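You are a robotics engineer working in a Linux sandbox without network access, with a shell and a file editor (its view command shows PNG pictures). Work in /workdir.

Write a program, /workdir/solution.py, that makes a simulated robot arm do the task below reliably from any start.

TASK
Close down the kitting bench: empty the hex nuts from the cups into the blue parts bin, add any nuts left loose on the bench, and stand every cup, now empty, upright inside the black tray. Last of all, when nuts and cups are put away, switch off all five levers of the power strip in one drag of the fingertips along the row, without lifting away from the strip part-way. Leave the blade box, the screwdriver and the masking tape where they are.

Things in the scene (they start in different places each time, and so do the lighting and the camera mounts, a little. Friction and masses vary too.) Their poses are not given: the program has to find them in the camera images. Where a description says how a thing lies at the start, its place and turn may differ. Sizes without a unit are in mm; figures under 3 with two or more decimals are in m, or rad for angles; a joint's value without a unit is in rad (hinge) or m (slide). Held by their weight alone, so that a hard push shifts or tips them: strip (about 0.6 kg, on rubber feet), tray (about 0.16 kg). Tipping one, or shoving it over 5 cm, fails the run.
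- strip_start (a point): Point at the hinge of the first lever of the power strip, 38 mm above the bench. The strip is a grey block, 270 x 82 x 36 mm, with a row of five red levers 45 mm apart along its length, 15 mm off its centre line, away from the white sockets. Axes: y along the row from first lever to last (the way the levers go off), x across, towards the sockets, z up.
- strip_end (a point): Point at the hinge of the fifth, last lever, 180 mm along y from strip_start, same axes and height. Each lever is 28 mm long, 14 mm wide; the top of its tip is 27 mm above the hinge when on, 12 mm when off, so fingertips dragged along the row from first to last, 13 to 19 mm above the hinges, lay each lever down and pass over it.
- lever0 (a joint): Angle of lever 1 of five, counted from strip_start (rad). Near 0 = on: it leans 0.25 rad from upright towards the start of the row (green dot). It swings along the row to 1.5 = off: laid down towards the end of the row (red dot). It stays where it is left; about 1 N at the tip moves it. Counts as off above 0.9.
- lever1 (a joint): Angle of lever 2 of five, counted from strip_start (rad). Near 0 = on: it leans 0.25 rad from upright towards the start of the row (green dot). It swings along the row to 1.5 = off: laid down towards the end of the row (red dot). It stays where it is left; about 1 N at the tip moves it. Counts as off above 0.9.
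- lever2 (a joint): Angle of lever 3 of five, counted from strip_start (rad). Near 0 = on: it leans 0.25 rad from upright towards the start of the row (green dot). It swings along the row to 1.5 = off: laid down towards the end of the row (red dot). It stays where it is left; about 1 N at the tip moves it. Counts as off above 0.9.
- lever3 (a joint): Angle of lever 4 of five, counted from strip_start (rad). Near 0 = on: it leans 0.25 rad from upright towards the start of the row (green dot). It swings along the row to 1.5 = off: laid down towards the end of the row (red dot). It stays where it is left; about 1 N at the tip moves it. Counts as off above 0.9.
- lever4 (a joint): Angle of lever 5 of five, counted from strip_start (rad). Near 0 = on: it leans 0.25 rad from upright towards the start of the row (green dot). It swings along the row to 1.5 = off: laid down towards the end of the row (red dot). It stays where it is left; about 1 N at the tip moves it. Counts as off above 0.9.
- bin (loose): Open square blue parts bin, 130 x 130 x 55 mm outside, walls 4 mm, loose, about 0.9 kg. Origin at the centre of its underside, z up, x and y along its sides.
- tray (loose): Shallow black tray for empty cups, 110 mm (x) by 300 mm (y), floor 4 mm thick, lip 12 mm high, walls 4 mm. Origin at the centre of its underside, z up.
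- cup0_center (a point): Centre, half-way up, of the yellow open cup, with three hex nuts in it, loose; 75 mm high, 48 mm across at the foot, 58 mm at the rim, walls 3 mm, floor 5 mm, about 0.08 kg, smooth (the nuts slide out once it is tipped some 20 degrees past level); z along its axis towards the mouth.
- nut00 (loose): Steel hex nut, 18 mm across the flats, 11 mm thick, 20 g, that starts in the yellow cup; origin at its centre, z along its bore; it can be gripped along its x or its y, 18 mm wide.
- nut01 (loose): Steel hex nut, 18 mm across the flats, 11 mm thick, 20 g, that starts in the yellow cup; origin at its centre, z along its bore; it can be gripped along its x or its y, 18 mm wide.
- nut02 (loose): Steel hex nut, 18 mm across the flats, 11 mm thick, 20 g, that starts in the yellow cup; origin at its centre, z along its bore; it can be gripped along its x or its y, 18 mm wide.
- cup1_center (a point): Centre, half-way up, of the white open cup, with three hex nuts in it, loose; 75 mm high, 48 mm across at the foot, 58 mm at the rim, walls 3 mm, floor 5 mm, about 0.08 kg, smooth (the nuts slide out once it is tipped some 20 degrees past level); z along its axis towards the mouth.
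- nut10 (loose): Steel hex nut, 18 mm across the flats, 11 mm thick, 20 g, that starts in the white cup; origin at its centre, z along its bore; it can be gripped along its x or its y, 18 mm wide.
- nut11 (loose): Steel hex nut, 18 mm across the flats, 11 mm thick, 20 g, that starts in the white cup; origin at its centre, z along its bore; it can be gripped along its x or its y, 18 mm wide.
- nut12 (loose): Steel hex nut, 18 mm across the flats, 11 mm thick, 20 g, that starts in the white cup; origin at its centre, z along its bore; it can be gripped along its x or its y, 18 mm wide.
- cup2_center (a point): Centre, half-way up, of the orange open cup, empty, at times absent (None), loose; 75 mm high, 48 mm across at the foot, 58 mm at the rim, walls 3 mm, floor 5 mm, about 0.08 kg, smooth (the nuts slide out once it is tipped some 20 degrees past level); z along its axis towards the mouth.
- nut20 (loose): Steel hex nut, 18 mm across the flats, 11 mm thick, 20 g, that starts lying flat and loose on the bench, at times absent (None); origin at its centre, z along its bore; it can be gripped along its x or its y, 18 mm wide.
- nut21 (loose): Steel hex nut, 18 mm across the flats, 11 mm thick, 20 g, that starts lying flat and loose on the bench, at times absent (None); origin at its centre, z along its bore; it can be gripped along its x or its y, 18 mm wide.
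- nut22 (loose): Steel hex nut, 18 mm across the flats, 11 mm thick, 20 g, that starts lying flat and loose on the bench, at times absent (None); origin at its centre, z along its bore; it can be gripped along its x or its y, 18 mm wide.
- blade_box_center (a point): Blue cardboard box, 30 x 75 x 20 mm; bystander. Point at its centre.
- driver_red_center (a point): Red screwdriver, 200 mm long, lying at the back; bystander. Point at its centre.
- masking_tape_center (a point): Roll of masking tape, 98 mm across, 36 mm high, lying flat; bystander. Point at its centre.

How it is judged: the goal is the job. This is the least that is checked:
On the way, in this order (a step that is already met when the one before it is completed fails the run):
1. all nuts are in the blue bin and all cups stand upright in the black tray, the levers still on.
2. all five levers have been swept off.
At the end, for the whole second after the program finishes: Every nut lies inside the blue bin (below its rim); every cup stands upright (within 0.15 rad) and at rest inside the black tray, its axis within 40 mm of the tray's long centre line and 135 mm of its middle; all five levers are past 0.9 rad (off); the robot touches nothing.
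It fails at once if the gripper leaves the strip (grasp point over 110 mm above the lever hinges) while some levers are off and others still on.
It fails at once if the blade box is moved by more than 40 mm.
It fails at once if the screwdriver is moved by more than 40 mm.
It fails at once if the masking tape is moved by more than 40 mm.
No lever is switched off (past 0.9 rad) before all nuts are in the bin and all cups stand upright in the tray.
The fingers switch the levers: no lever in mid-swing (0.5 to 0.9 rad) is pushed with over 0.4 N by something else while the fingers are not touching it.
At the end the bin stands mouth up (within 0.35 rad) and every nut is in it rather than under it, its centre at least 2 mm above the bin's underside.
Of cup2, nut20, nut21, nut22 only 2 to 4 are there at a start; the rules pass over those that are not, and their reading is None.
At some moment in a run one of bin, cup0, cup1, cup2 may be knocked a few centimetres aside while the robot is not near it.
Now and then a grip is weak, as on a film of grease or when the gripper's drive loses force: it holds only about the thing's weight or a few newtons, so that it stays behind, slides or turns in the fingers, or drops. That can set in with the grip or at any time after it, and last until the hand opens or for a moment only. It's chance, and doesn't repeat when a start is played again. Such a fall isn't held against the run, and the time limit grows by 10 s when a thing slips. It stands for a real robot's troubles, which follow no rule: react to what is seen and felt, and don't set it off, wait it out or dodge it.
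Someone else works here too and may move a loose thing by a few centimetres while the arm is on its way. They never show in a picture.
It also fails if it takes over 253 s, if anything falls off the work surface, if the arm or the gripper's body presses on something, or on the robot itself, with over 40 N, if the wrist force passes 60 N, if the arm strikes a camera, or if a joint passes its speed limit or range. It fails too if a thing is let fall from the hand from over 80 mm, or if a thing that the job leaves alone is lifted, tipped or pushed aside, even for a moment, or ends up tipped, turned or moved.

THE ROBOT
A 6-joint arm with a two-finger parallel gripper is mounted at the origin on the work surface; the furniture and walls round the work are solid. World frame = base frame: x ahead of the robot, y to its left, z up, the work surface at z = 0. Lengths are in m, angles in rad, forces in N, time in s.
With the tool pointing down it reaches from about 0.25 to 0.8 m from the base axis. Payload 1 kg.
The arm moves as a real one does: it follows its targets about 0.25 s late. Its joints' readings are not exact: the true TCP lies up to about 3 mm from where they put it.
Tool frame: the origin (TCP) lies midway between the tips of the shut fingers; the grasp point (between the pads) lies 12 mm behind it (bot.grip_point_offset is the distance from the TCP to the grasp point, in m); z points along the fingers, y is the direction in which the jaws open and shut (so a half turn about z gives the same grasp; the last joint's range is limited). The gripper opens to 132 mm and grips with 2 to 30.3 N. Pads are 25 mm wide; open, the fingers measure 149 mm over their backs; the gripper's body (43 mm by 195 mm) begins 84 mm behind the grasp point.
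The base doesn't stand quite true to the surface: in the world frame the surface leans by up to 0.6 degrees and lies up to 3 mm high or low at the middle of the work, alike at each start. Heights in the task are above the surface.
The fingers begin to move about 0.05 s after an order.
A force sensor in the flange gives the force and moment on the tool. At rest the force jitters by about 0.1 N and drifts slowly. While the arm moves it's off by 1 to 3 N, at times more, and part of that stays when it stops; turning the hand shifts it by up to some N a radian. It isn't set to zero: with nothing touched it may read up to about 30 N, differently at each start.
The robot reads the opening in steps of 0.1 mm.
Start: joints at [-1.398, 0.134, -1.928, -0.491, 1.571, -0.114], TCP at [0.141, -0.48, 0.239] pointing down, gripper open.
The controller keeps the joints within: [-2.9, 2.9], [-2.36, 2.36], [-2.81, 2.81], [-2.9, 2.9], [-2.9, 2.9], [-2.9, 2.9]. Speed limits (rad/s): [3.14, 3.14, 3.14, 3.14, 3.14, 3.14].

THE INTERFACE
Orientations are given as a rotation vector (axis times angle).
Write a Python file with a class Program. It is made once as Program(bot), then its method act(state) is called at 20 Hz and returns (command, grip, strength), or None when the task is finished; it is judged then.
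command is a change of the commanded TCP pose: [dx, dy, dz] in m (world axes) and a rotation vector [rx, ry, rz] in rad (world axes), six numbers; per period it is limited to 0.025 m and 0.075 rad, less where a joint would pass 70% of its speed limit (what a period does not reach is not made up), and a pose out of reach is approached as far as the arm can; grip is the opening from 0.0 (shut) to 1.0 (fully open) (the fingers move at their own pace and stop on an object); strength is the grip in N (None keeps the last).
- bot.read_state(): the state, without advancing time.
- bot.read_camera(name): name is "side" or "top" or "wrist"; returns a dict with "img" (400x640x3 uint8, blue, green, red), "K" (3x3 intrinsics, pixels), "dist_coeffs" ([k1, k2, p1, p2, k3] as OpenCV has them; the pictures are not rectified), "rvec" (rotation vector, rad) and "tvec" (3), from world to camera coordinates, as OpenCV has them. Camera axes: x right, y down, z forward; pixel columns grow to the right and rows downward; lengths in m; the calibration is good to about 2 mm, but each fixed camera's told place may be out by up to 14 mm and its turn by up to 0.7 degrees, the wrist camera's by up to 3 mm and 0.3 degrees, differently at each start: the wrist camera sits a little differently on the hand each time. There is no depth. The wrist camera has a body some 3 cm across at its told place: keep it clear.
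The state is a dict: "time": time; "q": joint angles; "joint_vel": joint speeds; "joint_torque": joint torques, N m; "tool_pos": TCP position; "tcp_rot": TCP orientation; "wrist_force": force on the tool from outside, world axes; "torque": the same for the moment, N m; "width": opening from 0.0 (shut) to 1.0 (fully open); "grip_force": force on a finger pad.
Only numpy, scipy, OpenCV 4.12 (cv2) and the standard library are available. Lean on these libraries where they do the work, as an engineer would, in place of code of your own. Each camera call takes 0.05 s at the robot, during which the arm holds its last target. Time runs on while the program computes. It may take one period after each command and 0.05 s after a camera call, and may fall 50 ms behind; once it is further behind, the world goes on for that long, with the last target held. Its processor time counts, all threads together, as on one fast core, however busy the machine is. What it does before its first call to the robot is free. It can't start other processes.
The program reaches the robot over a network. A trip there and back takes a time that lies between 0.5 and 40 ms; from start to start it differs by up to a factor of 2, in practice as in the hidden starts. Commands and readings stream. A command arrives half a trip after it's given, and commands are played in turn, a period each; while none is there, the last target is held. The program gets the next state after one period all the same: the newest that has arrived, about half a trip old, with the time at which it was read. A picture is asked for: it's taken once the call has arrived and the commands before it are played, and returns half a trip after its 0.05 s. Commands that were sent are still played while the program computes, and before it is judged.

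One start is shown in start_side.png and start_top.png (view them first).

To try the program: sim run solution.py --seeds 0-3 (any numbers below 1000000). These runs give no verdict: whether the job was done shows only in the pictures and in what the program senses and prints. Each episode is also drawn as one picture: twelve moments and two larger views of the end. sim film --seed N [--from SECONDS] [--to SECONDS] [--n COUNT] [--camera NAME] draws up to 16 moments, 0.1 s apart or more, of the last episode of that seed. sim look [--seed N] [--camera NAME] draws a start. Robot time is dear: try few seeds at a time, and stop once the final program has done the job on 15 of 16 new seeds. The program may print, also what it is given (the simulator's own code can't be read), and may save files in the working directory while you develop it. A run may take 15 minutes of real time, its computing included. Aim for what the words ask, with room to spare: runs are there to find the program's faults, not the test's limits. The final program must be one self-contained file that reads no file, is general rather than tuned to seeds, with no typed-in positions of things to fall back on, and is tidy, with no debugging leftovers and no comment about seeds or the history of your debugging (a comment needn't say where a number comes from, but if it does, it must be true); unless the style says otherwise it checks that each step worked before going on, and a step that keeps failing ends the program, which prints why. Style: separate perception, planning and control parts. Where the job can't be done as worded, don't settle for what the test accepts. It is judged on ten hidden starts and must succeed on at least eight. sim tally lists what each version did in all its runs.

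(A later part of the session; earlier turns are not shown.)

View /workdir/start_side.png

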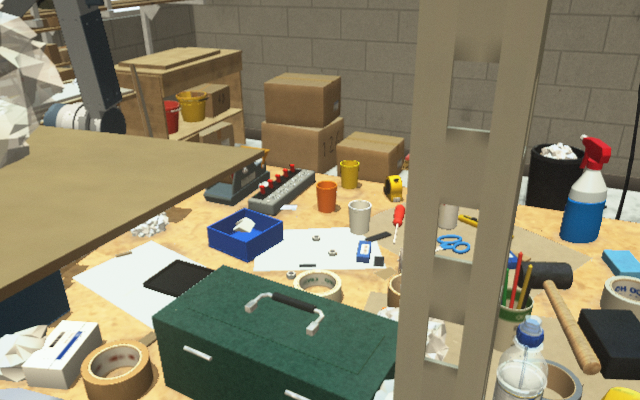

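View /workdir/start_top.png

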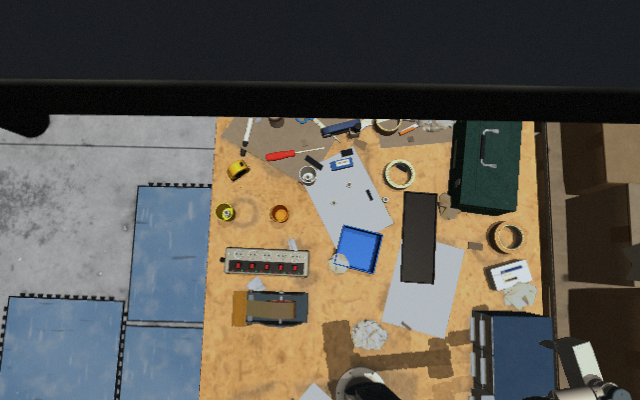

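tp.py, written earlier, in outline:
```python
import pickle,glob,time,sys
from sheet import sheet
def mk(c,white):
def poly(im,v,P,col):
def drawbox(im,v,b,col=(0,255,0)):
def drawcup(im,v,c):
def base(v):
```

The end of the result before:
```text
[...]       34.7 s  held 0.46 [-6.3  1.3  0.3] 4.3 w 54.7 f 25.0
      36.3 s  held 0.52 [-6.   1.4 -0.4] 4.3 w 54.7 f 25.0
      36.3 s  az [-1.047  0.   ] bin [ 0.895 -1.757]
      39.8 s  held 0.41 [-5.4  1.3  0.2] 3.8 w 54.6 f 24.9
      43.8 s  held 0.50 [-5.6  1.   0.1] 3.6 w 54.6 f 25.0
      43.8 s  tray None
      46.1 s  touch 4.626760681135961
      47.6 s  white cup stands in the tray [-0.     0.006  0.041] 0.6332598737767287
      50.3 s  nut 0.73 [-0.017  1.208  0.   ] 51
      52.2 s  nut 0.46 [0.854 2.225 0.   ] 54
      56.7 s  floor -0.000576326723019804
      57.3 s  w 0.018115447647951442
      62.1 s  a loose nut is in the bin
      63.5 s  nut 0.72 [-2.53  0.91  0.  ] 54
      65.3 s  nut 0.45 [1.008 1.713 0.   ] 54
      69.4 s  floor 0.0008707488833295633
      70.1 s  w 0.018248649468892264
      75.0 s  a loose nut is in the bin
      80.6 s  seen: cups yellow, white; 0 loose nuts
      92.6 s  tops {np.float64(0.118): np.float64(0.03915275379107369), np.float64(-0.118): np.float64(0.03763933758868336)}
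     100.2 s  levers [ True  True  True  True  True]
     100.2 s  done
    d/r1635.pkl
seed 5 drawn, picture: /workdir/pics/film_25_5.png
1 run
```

```bash
cd /workdir; cat > show.py <<'E'
from tp import *
L,P,w=pickle.load(open(sys.argv[1],'rb'))
t0,t1=(float(sys.argv[2]),float(sys.argv[3])) if len(sys.argv)>2 else (0,999)
ims=[]
for k,c in enumerate(P):
    if t0<=c['st']['time']<=t1:
        im=c['img'].copy(); cv2.putText(im,'%d t=%.1f'%(k,c['st']['time']),(10,390),0,.8,(0,255,255),2); ims.append(im)
sheet(ims[:16],'s0.png',3 if len(ims)<=12 else 4)
E
python3 show.py d/r1635.pkl 8 66
```

View /workdir/s0.png

View /workdir/pics/film_25_5.png

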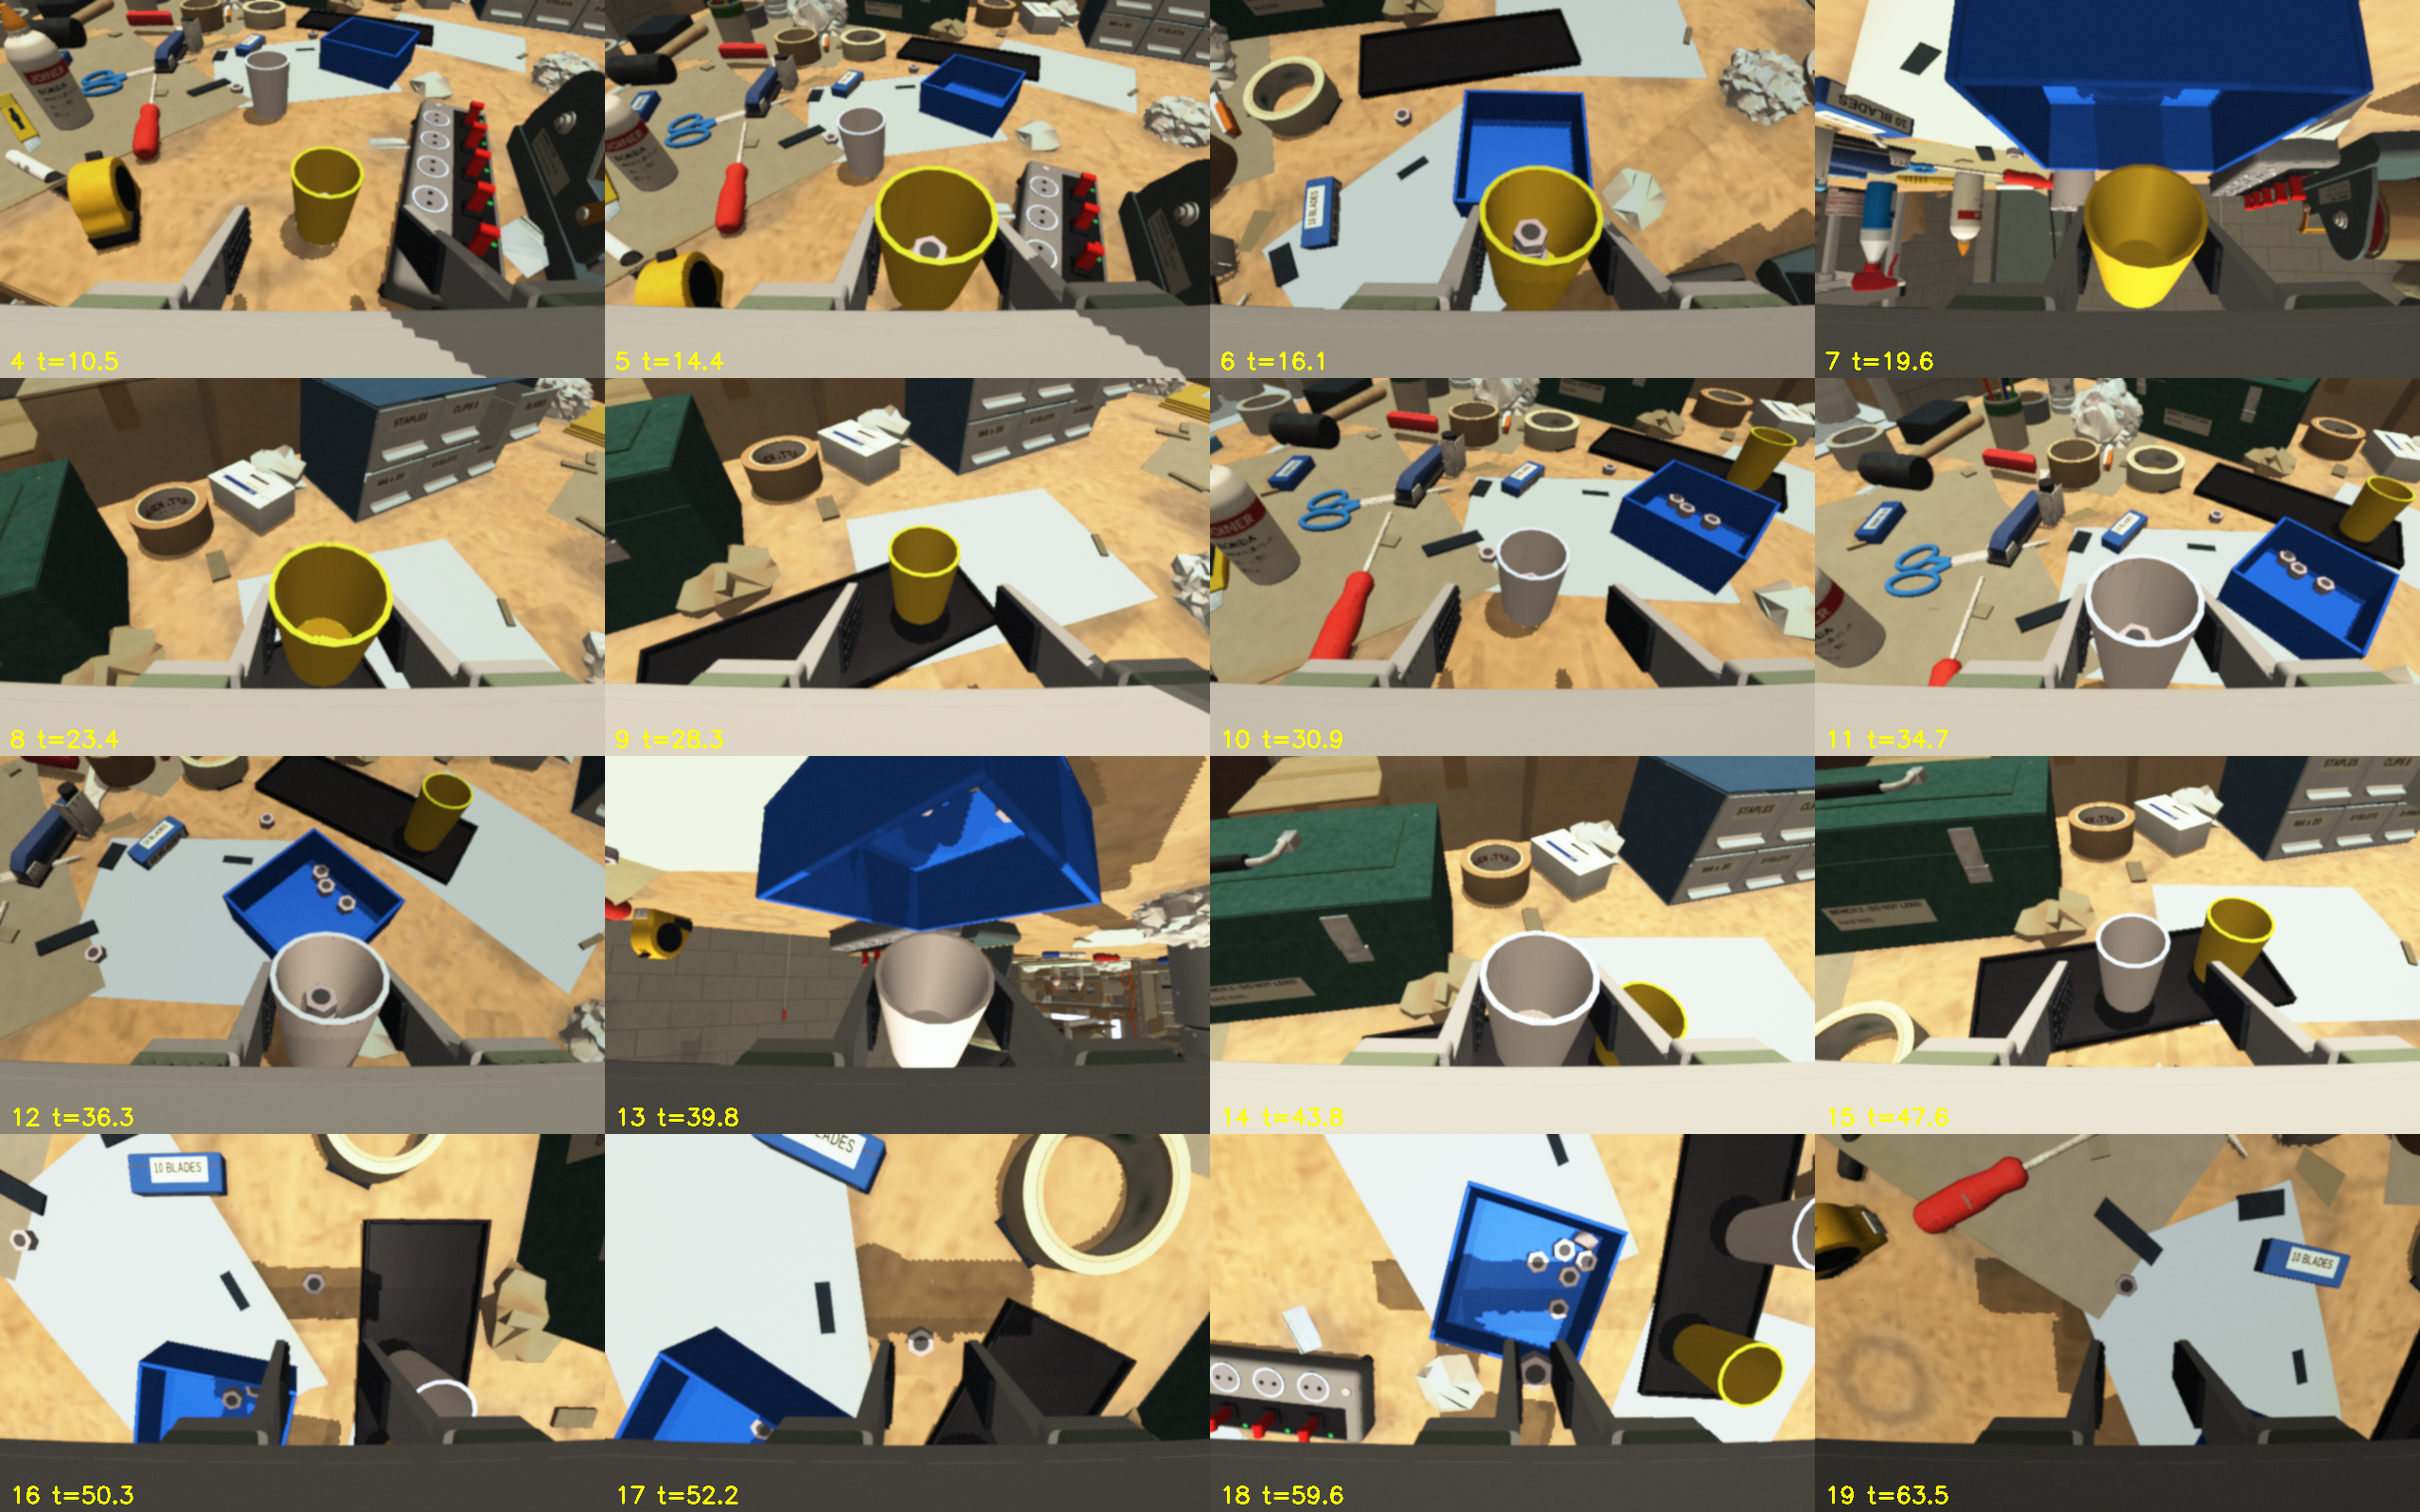

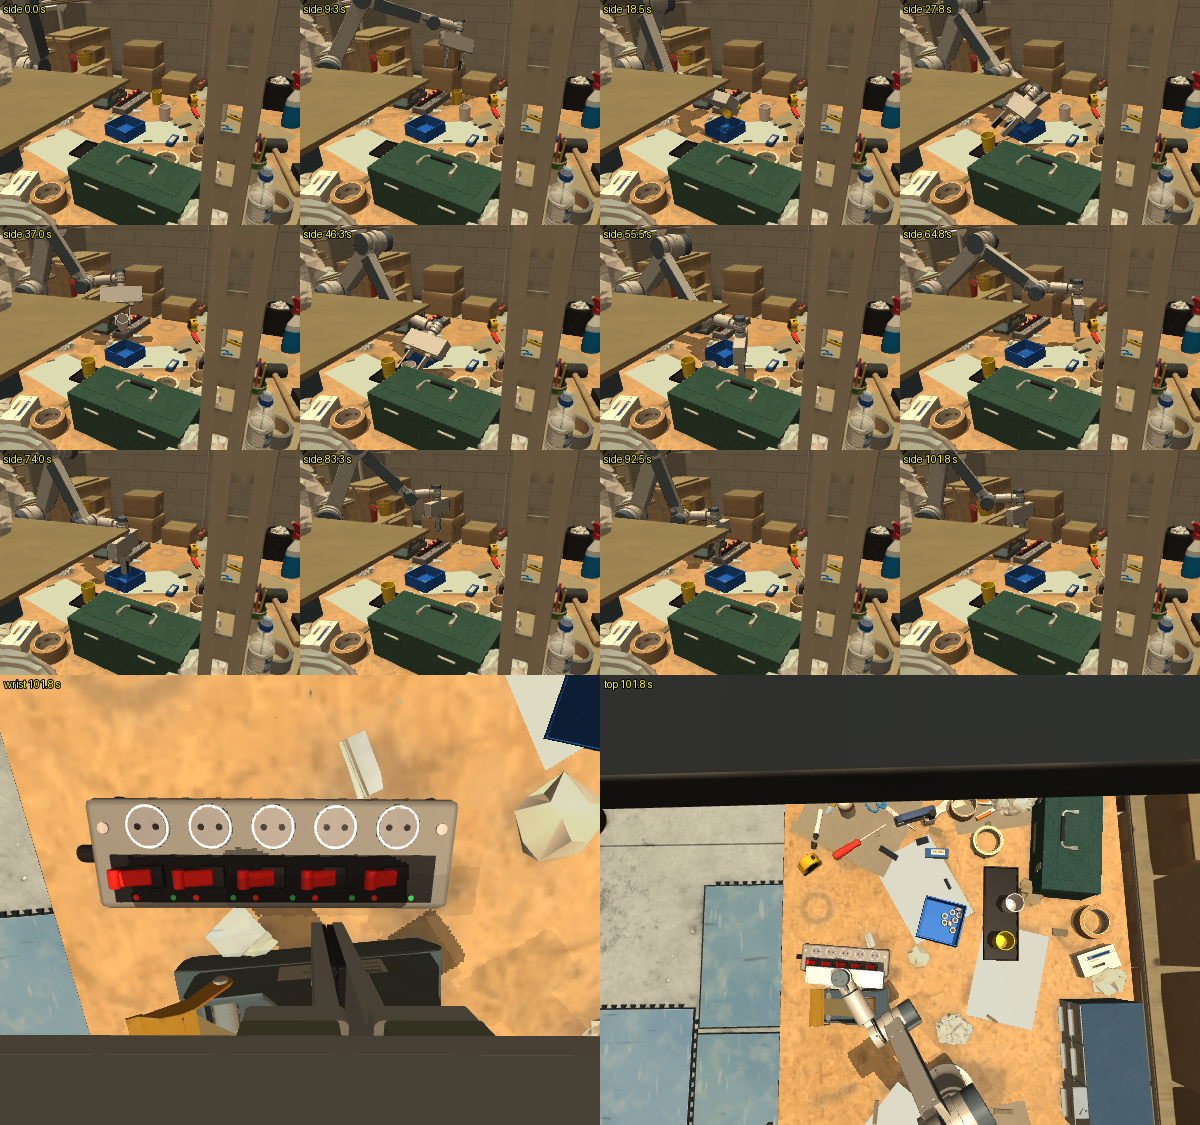

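```bash
cd /workdir; cat > tr.py <<'E'
import pickle,sys,numpy as np
np.set_printoptions(precision=1,suppress=True,linewidth=200)
L,P,w=pickle.load(open(sys.argv[1],'rb')); t0,t1=float(sys.argv[2]),float(sys.argv[3]); k=int(sys.argv[4]) if len(sys.argv)>4 else 1
S=[s for s in L if t0<=s['time']<=t1]
for s in S[::k]: print('%.2f'%s['time'],s['tool_pos']*1e3,(s['target'][:3,3]-s['tool_pos'])*1e3,'F',s['wrist_force']-S[0]['wrist_force'],'w %.1f gf %.1f'%(s['width']*132,s['grip_force']))
E
python3 tr.py d/r1635.pkl 31 35 3; echo; python3 tr.py d/r1635.pkl 92.6 98 3;echo;  python3 tr.py d/r1635.pkl 44.5 46.6 2
```

```text
31.04 [598.8 250.2  92.3] [ 0.3 -1.2 -2.3] F [0. 0. 0.] w 86.0 gf 0.0
31.19 [598.8 250.3  92. ] [  4.7 -14.  -11.1] F [-0.4 -0.3  0.2] w 86.0 gf 0.0
31.34 [600.7 250.5  91.2] [  5.9 -22.8 -16.6] F [0.1 0.3 1.6] w 86.0 gf 0.0
31.49 [604.  241.2  83.6] [  2.9 -14.2  -9.6] F [ 0.3 -0.4 -0.6] w 86.0 gf 0.0
31.64 [605.8 232.6  77.4] [  3.9 -10.4  -7.1] F [-0.6 -1.   0.3] w 86.0 gf 0.0
31.79 [607.4 228.2  75.3] [  8.4 -16.3 -13.1] F [-0.9 -0.3  0.2] w 86.0 gf 0.0
31.94 [610.8 222.   70.9] [ 12.  -21.9 -17.9] F [0.6 0.5 0.7] w 86.0 gf 0.0
32.09 [615.4 211.6  62.1] [ 13.6 -21.8 -17.2] F [-1.1 -0.6  0.2] w 86.0 gf 0.0
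32.24 [620.3 199.6  51.9] [ 11.5 -14.6 -10.8] F [0.1 0.6 0.1] w 86.0 gf 0.0
32.39 [626.  190.1  44.9] [ 6.  -5.5 -4.1] F [-0.4 -0.1 -0.4] w 86.0 gf 0.0
32.54 [629.9 185.9  42.2] [ 2.1 -1.3 -1.4] F [-0.3 -0.3  1.1] w 86.0 gf 0.0
32.69 [631.3 184.9  41.7] [ 0.7 -0.3 -0.9] F [-0.6 -0.3  0.8] w 86.0 gf 0.0
32.84 [631.8 184.7  41.6] [ 0.2 -0.1 -0.8] F [-0.4  0.   0. ] w 76.1 gf 0.0
32.99 [631.9 184.6  41.5] [ 0.1  0.  -0.7] F [-0.4 -0.1  0.1] w 61.3 gf 0.0
33.14 [632.  184.6  41.5] [-0.   0.1 -0.7] F [-0.9 -0.2  1.1] w 55.8 gf 24.7
33.29 [631.9 184.5  41. ] [ 0.1  0.1 -0.2] F [ 0.3  0.3 -0.1] w 54.5 gf 6.0
33.44 [631.9 184.5  40.9] [ 0.1  0.2 -0.1] F [-0.1  0.1 -0.2] w 54.5 gf 5.5
33.59 [631.9 184.5  40.9] [0.1 0.2 2.8] F [ 0.2  0.3 -0.2] w 54.5 gf 5.5
33.74 [631.9 184.5  40.9] [ 0.1  0.2 18.8] F [ 0.2  0.1 -0.5] w 54.5 gf 5.5
33.89 [632.2 184.6  43.6] [-0.2  0.  42.1] F [-0.9 -0.4 -1.8] w 54.6 gf 5.5
34.04 [632.5 184.8  60.8] [-0.5 -0.2 51. ] F [-0.7 -0.2 -0.2] w 54.7 gf 25.0
34.19 [633.  185.   85.4] [-1.  -0.4 42.5] F [-0.8 -0.7  0.4] w 54.7 gf 25.0
34.34 [633.3 185.2 109.3] [-1.3 -0.5 21.5] F [-0.6  0.1 -0.3] w 54.7 gf 25.0
34.49 [632.9 185.  124.3] [-1.  -0.4  6.5] F [ 0.2  0.1 -0.5] w 54.7 gf 25.0
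34.64 [632.2 184.6 128.7] [-0.2 -0.   2.1] F [-0.4 -0.  -1.2] w 54.7 gf 25.0
34.88 [632.  184.4 130.3] [-1.3 -0.5  0.5] F [-0.3  0.  -1. ] w 54.7 gf 25.0

92.64 [372.3 182.1  37.6] [-0.1  0.2  1.1] F [0. 0. 0.] w 0.4 gf 4.4
92.79 [372.3 182.1  37.6] [-0.1  0.2  2.8] F [-1.1 -0.5  2.5] w 0.4 gf 5.6
92.94 [372.2 182.1  37.7] [0.  0.2 8.1] F [ 5.   2.3 -4.7] w 0.4 gf 2.1
93.09 [370.8 181.6  38.9] [ 1.4  0.7 13.1] F [  4.2   2.9 -10.2] w 0.4 gf 0.0
93.24 [371.1 181.7  45. ] [1.1 0.6 9.9] F [ 4.5  1.9 -9.6] w 0.4 gf 0.0
93.39 [371.1 181.7  50.9] [1.  0.5 4.3] F [ 5.3  2.4 -9.2] w 0.4 gf 0.0
93.54 [370.9 181.6  53.7] [1.3 0.6 1.5] F [ 5.4  2.5 -9.1] w 0.4 gf 0.0
93.69 [371.4 181.8  54.8] [0.8 0.8 0.4] F [ 5.7  1.5 -9.3] w 0.4 gf 0.0
93.84 [371.8 181.9  55.2] [ 0.8  4.2 -0.1] F [ 5.5  1.5 -9.1] w 0.4 gf 0.0
93.99 [372.5 182.1  55.5] [ 0.9 11.9 -0.3] F [ 4.6  1.5 -9.7] w 0.4 gf 0.0
94.14 [374.  185.2  56.7] [ 0.2 17.7 -1.5] F [ 5.4  1.6 -9.6] w 0.4 gf 0.0
94.29 [375.  193.1  57.8] [ 0.2 18.6 -2.5] F [ 4.2 -0.5 -7.4] w 0.4 gf 0.9
94.44 [375.3 201.9  57. ] [ 0.8 18.7 -1.6] F [ 6.7  0.3 -7.3] w 0.4 gf 1.0
94.59 [375.2 210.6  55.9] [ 1.7 18.9 -0.5] F [ 5.2 -0.1 -9. ] w 0.4 gf 0.5
94.74 [375.5 219.2  55.4] [ 2.3 19.   0.1] F [ 4.1 -0.3 -8.9] w 0.4 gf 0.6
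94.89 [377.2 228.7  56.2] [ 1.5 18.4 -0.6] F [ 5.2  1.3 -9.6] w 0.4 gf 0.0
95.04 [377.9 237.4  56.1] [ 1.7 18.5 -0.5] F [ 5.   2.  -8.1] w 0.4 gf 0.2
95.19 [379.  246.1  56.2] [ 1.6 18.7 -0.5] F [ 4.5  0.8 -7.5] w 0.4 gf 0.6
95.34 [379.5 254.6  55.8] [ 2. 19. -0.] F [  4.8  -0.  -10.2] w 0.4 gf 0.6
95.49 [380.3 263.5  55.7] [ 2.1 19.   0. ] F [  5.8  -0.3 -10. ] w 0.4 gf 0.8
95.64 [381.7 273.1  56.4] [ 1.6 18.2 -0.6] F [ 5.3  1.8 -9. ] w 0.4 gf 0.0
95.79 [382.4 282.   56.4] [ 1.7 18.2 -0.5] F [ 4.8  1.2 -8.8] w 0.4 gf 0.0
95.94 [383.3 290.5  56.5] [ 1.7 18.5 -0.5] F [ 4.6  1.1 -7.8] w 0.4 gf 0.6
96.09 [383.9 299.1  56.1] [ 2.  18.8 -0.1] F [  5.4  -0.2 -10.7] w 0.4 gf 0.6
96.24 [384.8 307.9  56.1] [ 2.  18.8 -0.1] F [  5.6  -0.8 -10.8] w 0.4 gf 1.1
96.39 [386.1 317.   56.6] [ 1.6 18.5 -0.5] F [  5.2   1.  -10. ] w 0.4 gf 0.0
96.54 [387.  326.1  56.8] [ 1.6 18.2 -0.7] F [ 5.2  1.7 -9.6] w 0.4 gf 0.0
96.69 [387.9 334.7  56.8] [ 1.6 18.5 -0.5] F [ 5.1 -0.9 -7.6] w 0.4 gf 0.7
96.84 [388.7 343.3  56.6] [ 1.7 18.8 -0.4] F [  6.1   0.4 -10.2] w 0.4 gf 0.7
96.99 [389.3 351.9  56.3] [ 2. 19.  0.] F [ 5.   1.  -9.5] w 0.4 gf 0.5
97.14 [390.3 361.   56.5] [ 1.9 18.8 -0.2] F [ 5.   0.9 -8.8] w 0.4 gf 0.3
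97.29 [391.6 370.5  57.2] [ 1.6 18.1 -0.8] F [ 5.  3. -7.] w 0.4 gf 0.0
97.44 [392.3 379.   57. ] [ 1.7 18.4 -0.5] F [ 5.3  0.4 -6.8] w 0.4 gf 0.9
97.59 [393.3 387.6  57.1] [ 1.6 18.7 -0.5] F [ 5.1  0.8 -8.4] w 0.4 gf 0.9
97.74 [393.8 396.1  56.5] [ 2.  18.8  0.2] F [ 4.1  0.7 -9.7] w 0.4 gf 0.5
97.89 [394.6 405.   56.5] [ 1.7 15.1  0.1] F [ 4.7  0.3 -8.5] w 0.4 gf 0.5

44.52 [ 538.6 -195.6   92.9] [ -0.9   0.3 -38.9] F [0. 0. 0.] w 54.6 gf 25.0
44.62 [ 537.3 -195.5   76.2] [  0.4   0.2 -23.3] F [ 1.  -0.2  1.3] w 54.6 gf 25.0
44.72 [ 536.6 -195.4   63.9] [  1.1   0.1 -10.9] F [ 1.8 -0.1 -0.4] w 54.6 gf 25.0
44.82 [ 537.1 -195.5   57.8] [ 0.6  0.2 -4.9] F [ 0.8 -0.1  0.3] w 54.6 gf 25.0
44.92 [ 537.6 -195.6   55.7] [ 0.1  0.3 -2.7] F [-0.2 -0.1  0.4] w 54.6 gf 25.0
45.02 [ 537.9 -195.6   54.9] [-0.2  0.3 -2.2] F [-0.2 -0.1  0.3] w 54.6 gf 25.0
45.12 [ 537.9 -195.6   54.4] [-0.2  0.3 -2.3] F [-0.4  0.4  0.6] w 54.6 gf 25.0
45.22 [ 537.9 -195.6   53.9] [-0.2  0.3 -2.5] F [-0.6  0.4  0.9] w 54.6 gf 25.0
45.32 [ 537.8 -195.6   53.4] [-0.1  0.3 -2.5] F [-0.1  0.4  0.5] w 54.6 gf 25.0
45.42 [ 537.8 -195.6   52.7] [-0.1  0.3 -2.5] F [-0.1  0.1  0.5] w 54.6 gf 25.0
45.52 [ 537.8 -195.6   52.1] [-0.   0.3 -2.4] F [-0.5  0.1  0.6] w 54.6 gf 25.0
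45.62 [ 537.7 -195.6   51.4] [-0.   0.3 -2.4] F [0.1 0.2 0.3] w 54.6 gf 25.0
45.72 [ 537.7 -195.6   50.8] [-0.   0.3 -2.4] F [ 0.3 -0.1  0.7] w 54.6 gf 25.0
45.82 [ 537.7 -195.6   50.2] [-0.   0.3 -2.4] F [ 0.1 -0.7  0.4] w 54.6 gf 25.0
45.92 [ 537.8 -195.6   49.7] [-0.   0.3 -2.4] F [-0.   0.4  1.8] w 54.6 gf 24.9
46.02 [ 538.1 -195.7   49.6] [-0.3  0.4  1. ] F [-0.5  0.7  3.1] w 54.6 gf 24.9
46.12 [ 538.3 -195.9   49.5] [-0.6  0.6  1.1] F [-1.7  1.3  5.5] w 54.6 gf 24.8
46.22 [ 538.4 -195.8   49.3] [-0.6  0.5  1.2] F [ 0.4 -0.5  2.1] w 64.5 gf 0.0
46.32 [ 538.1 -195.7   49. ] [-0.3  0.6  1.7] F [ 0.  -0.5  1.8] w 76.2 gf 0.0
46.42 [ 537.8 -195.6   48.7] [0.6 2.7 3.6] F [ 0.2 -0.5  1.4] w 77.8 gf 0.0
46.52 [ 537.7 -195.6   49. ] [2.5 9.9 8.2] F [ 0.4 -0.4  0.8] w 77.9 gf 0.0
```

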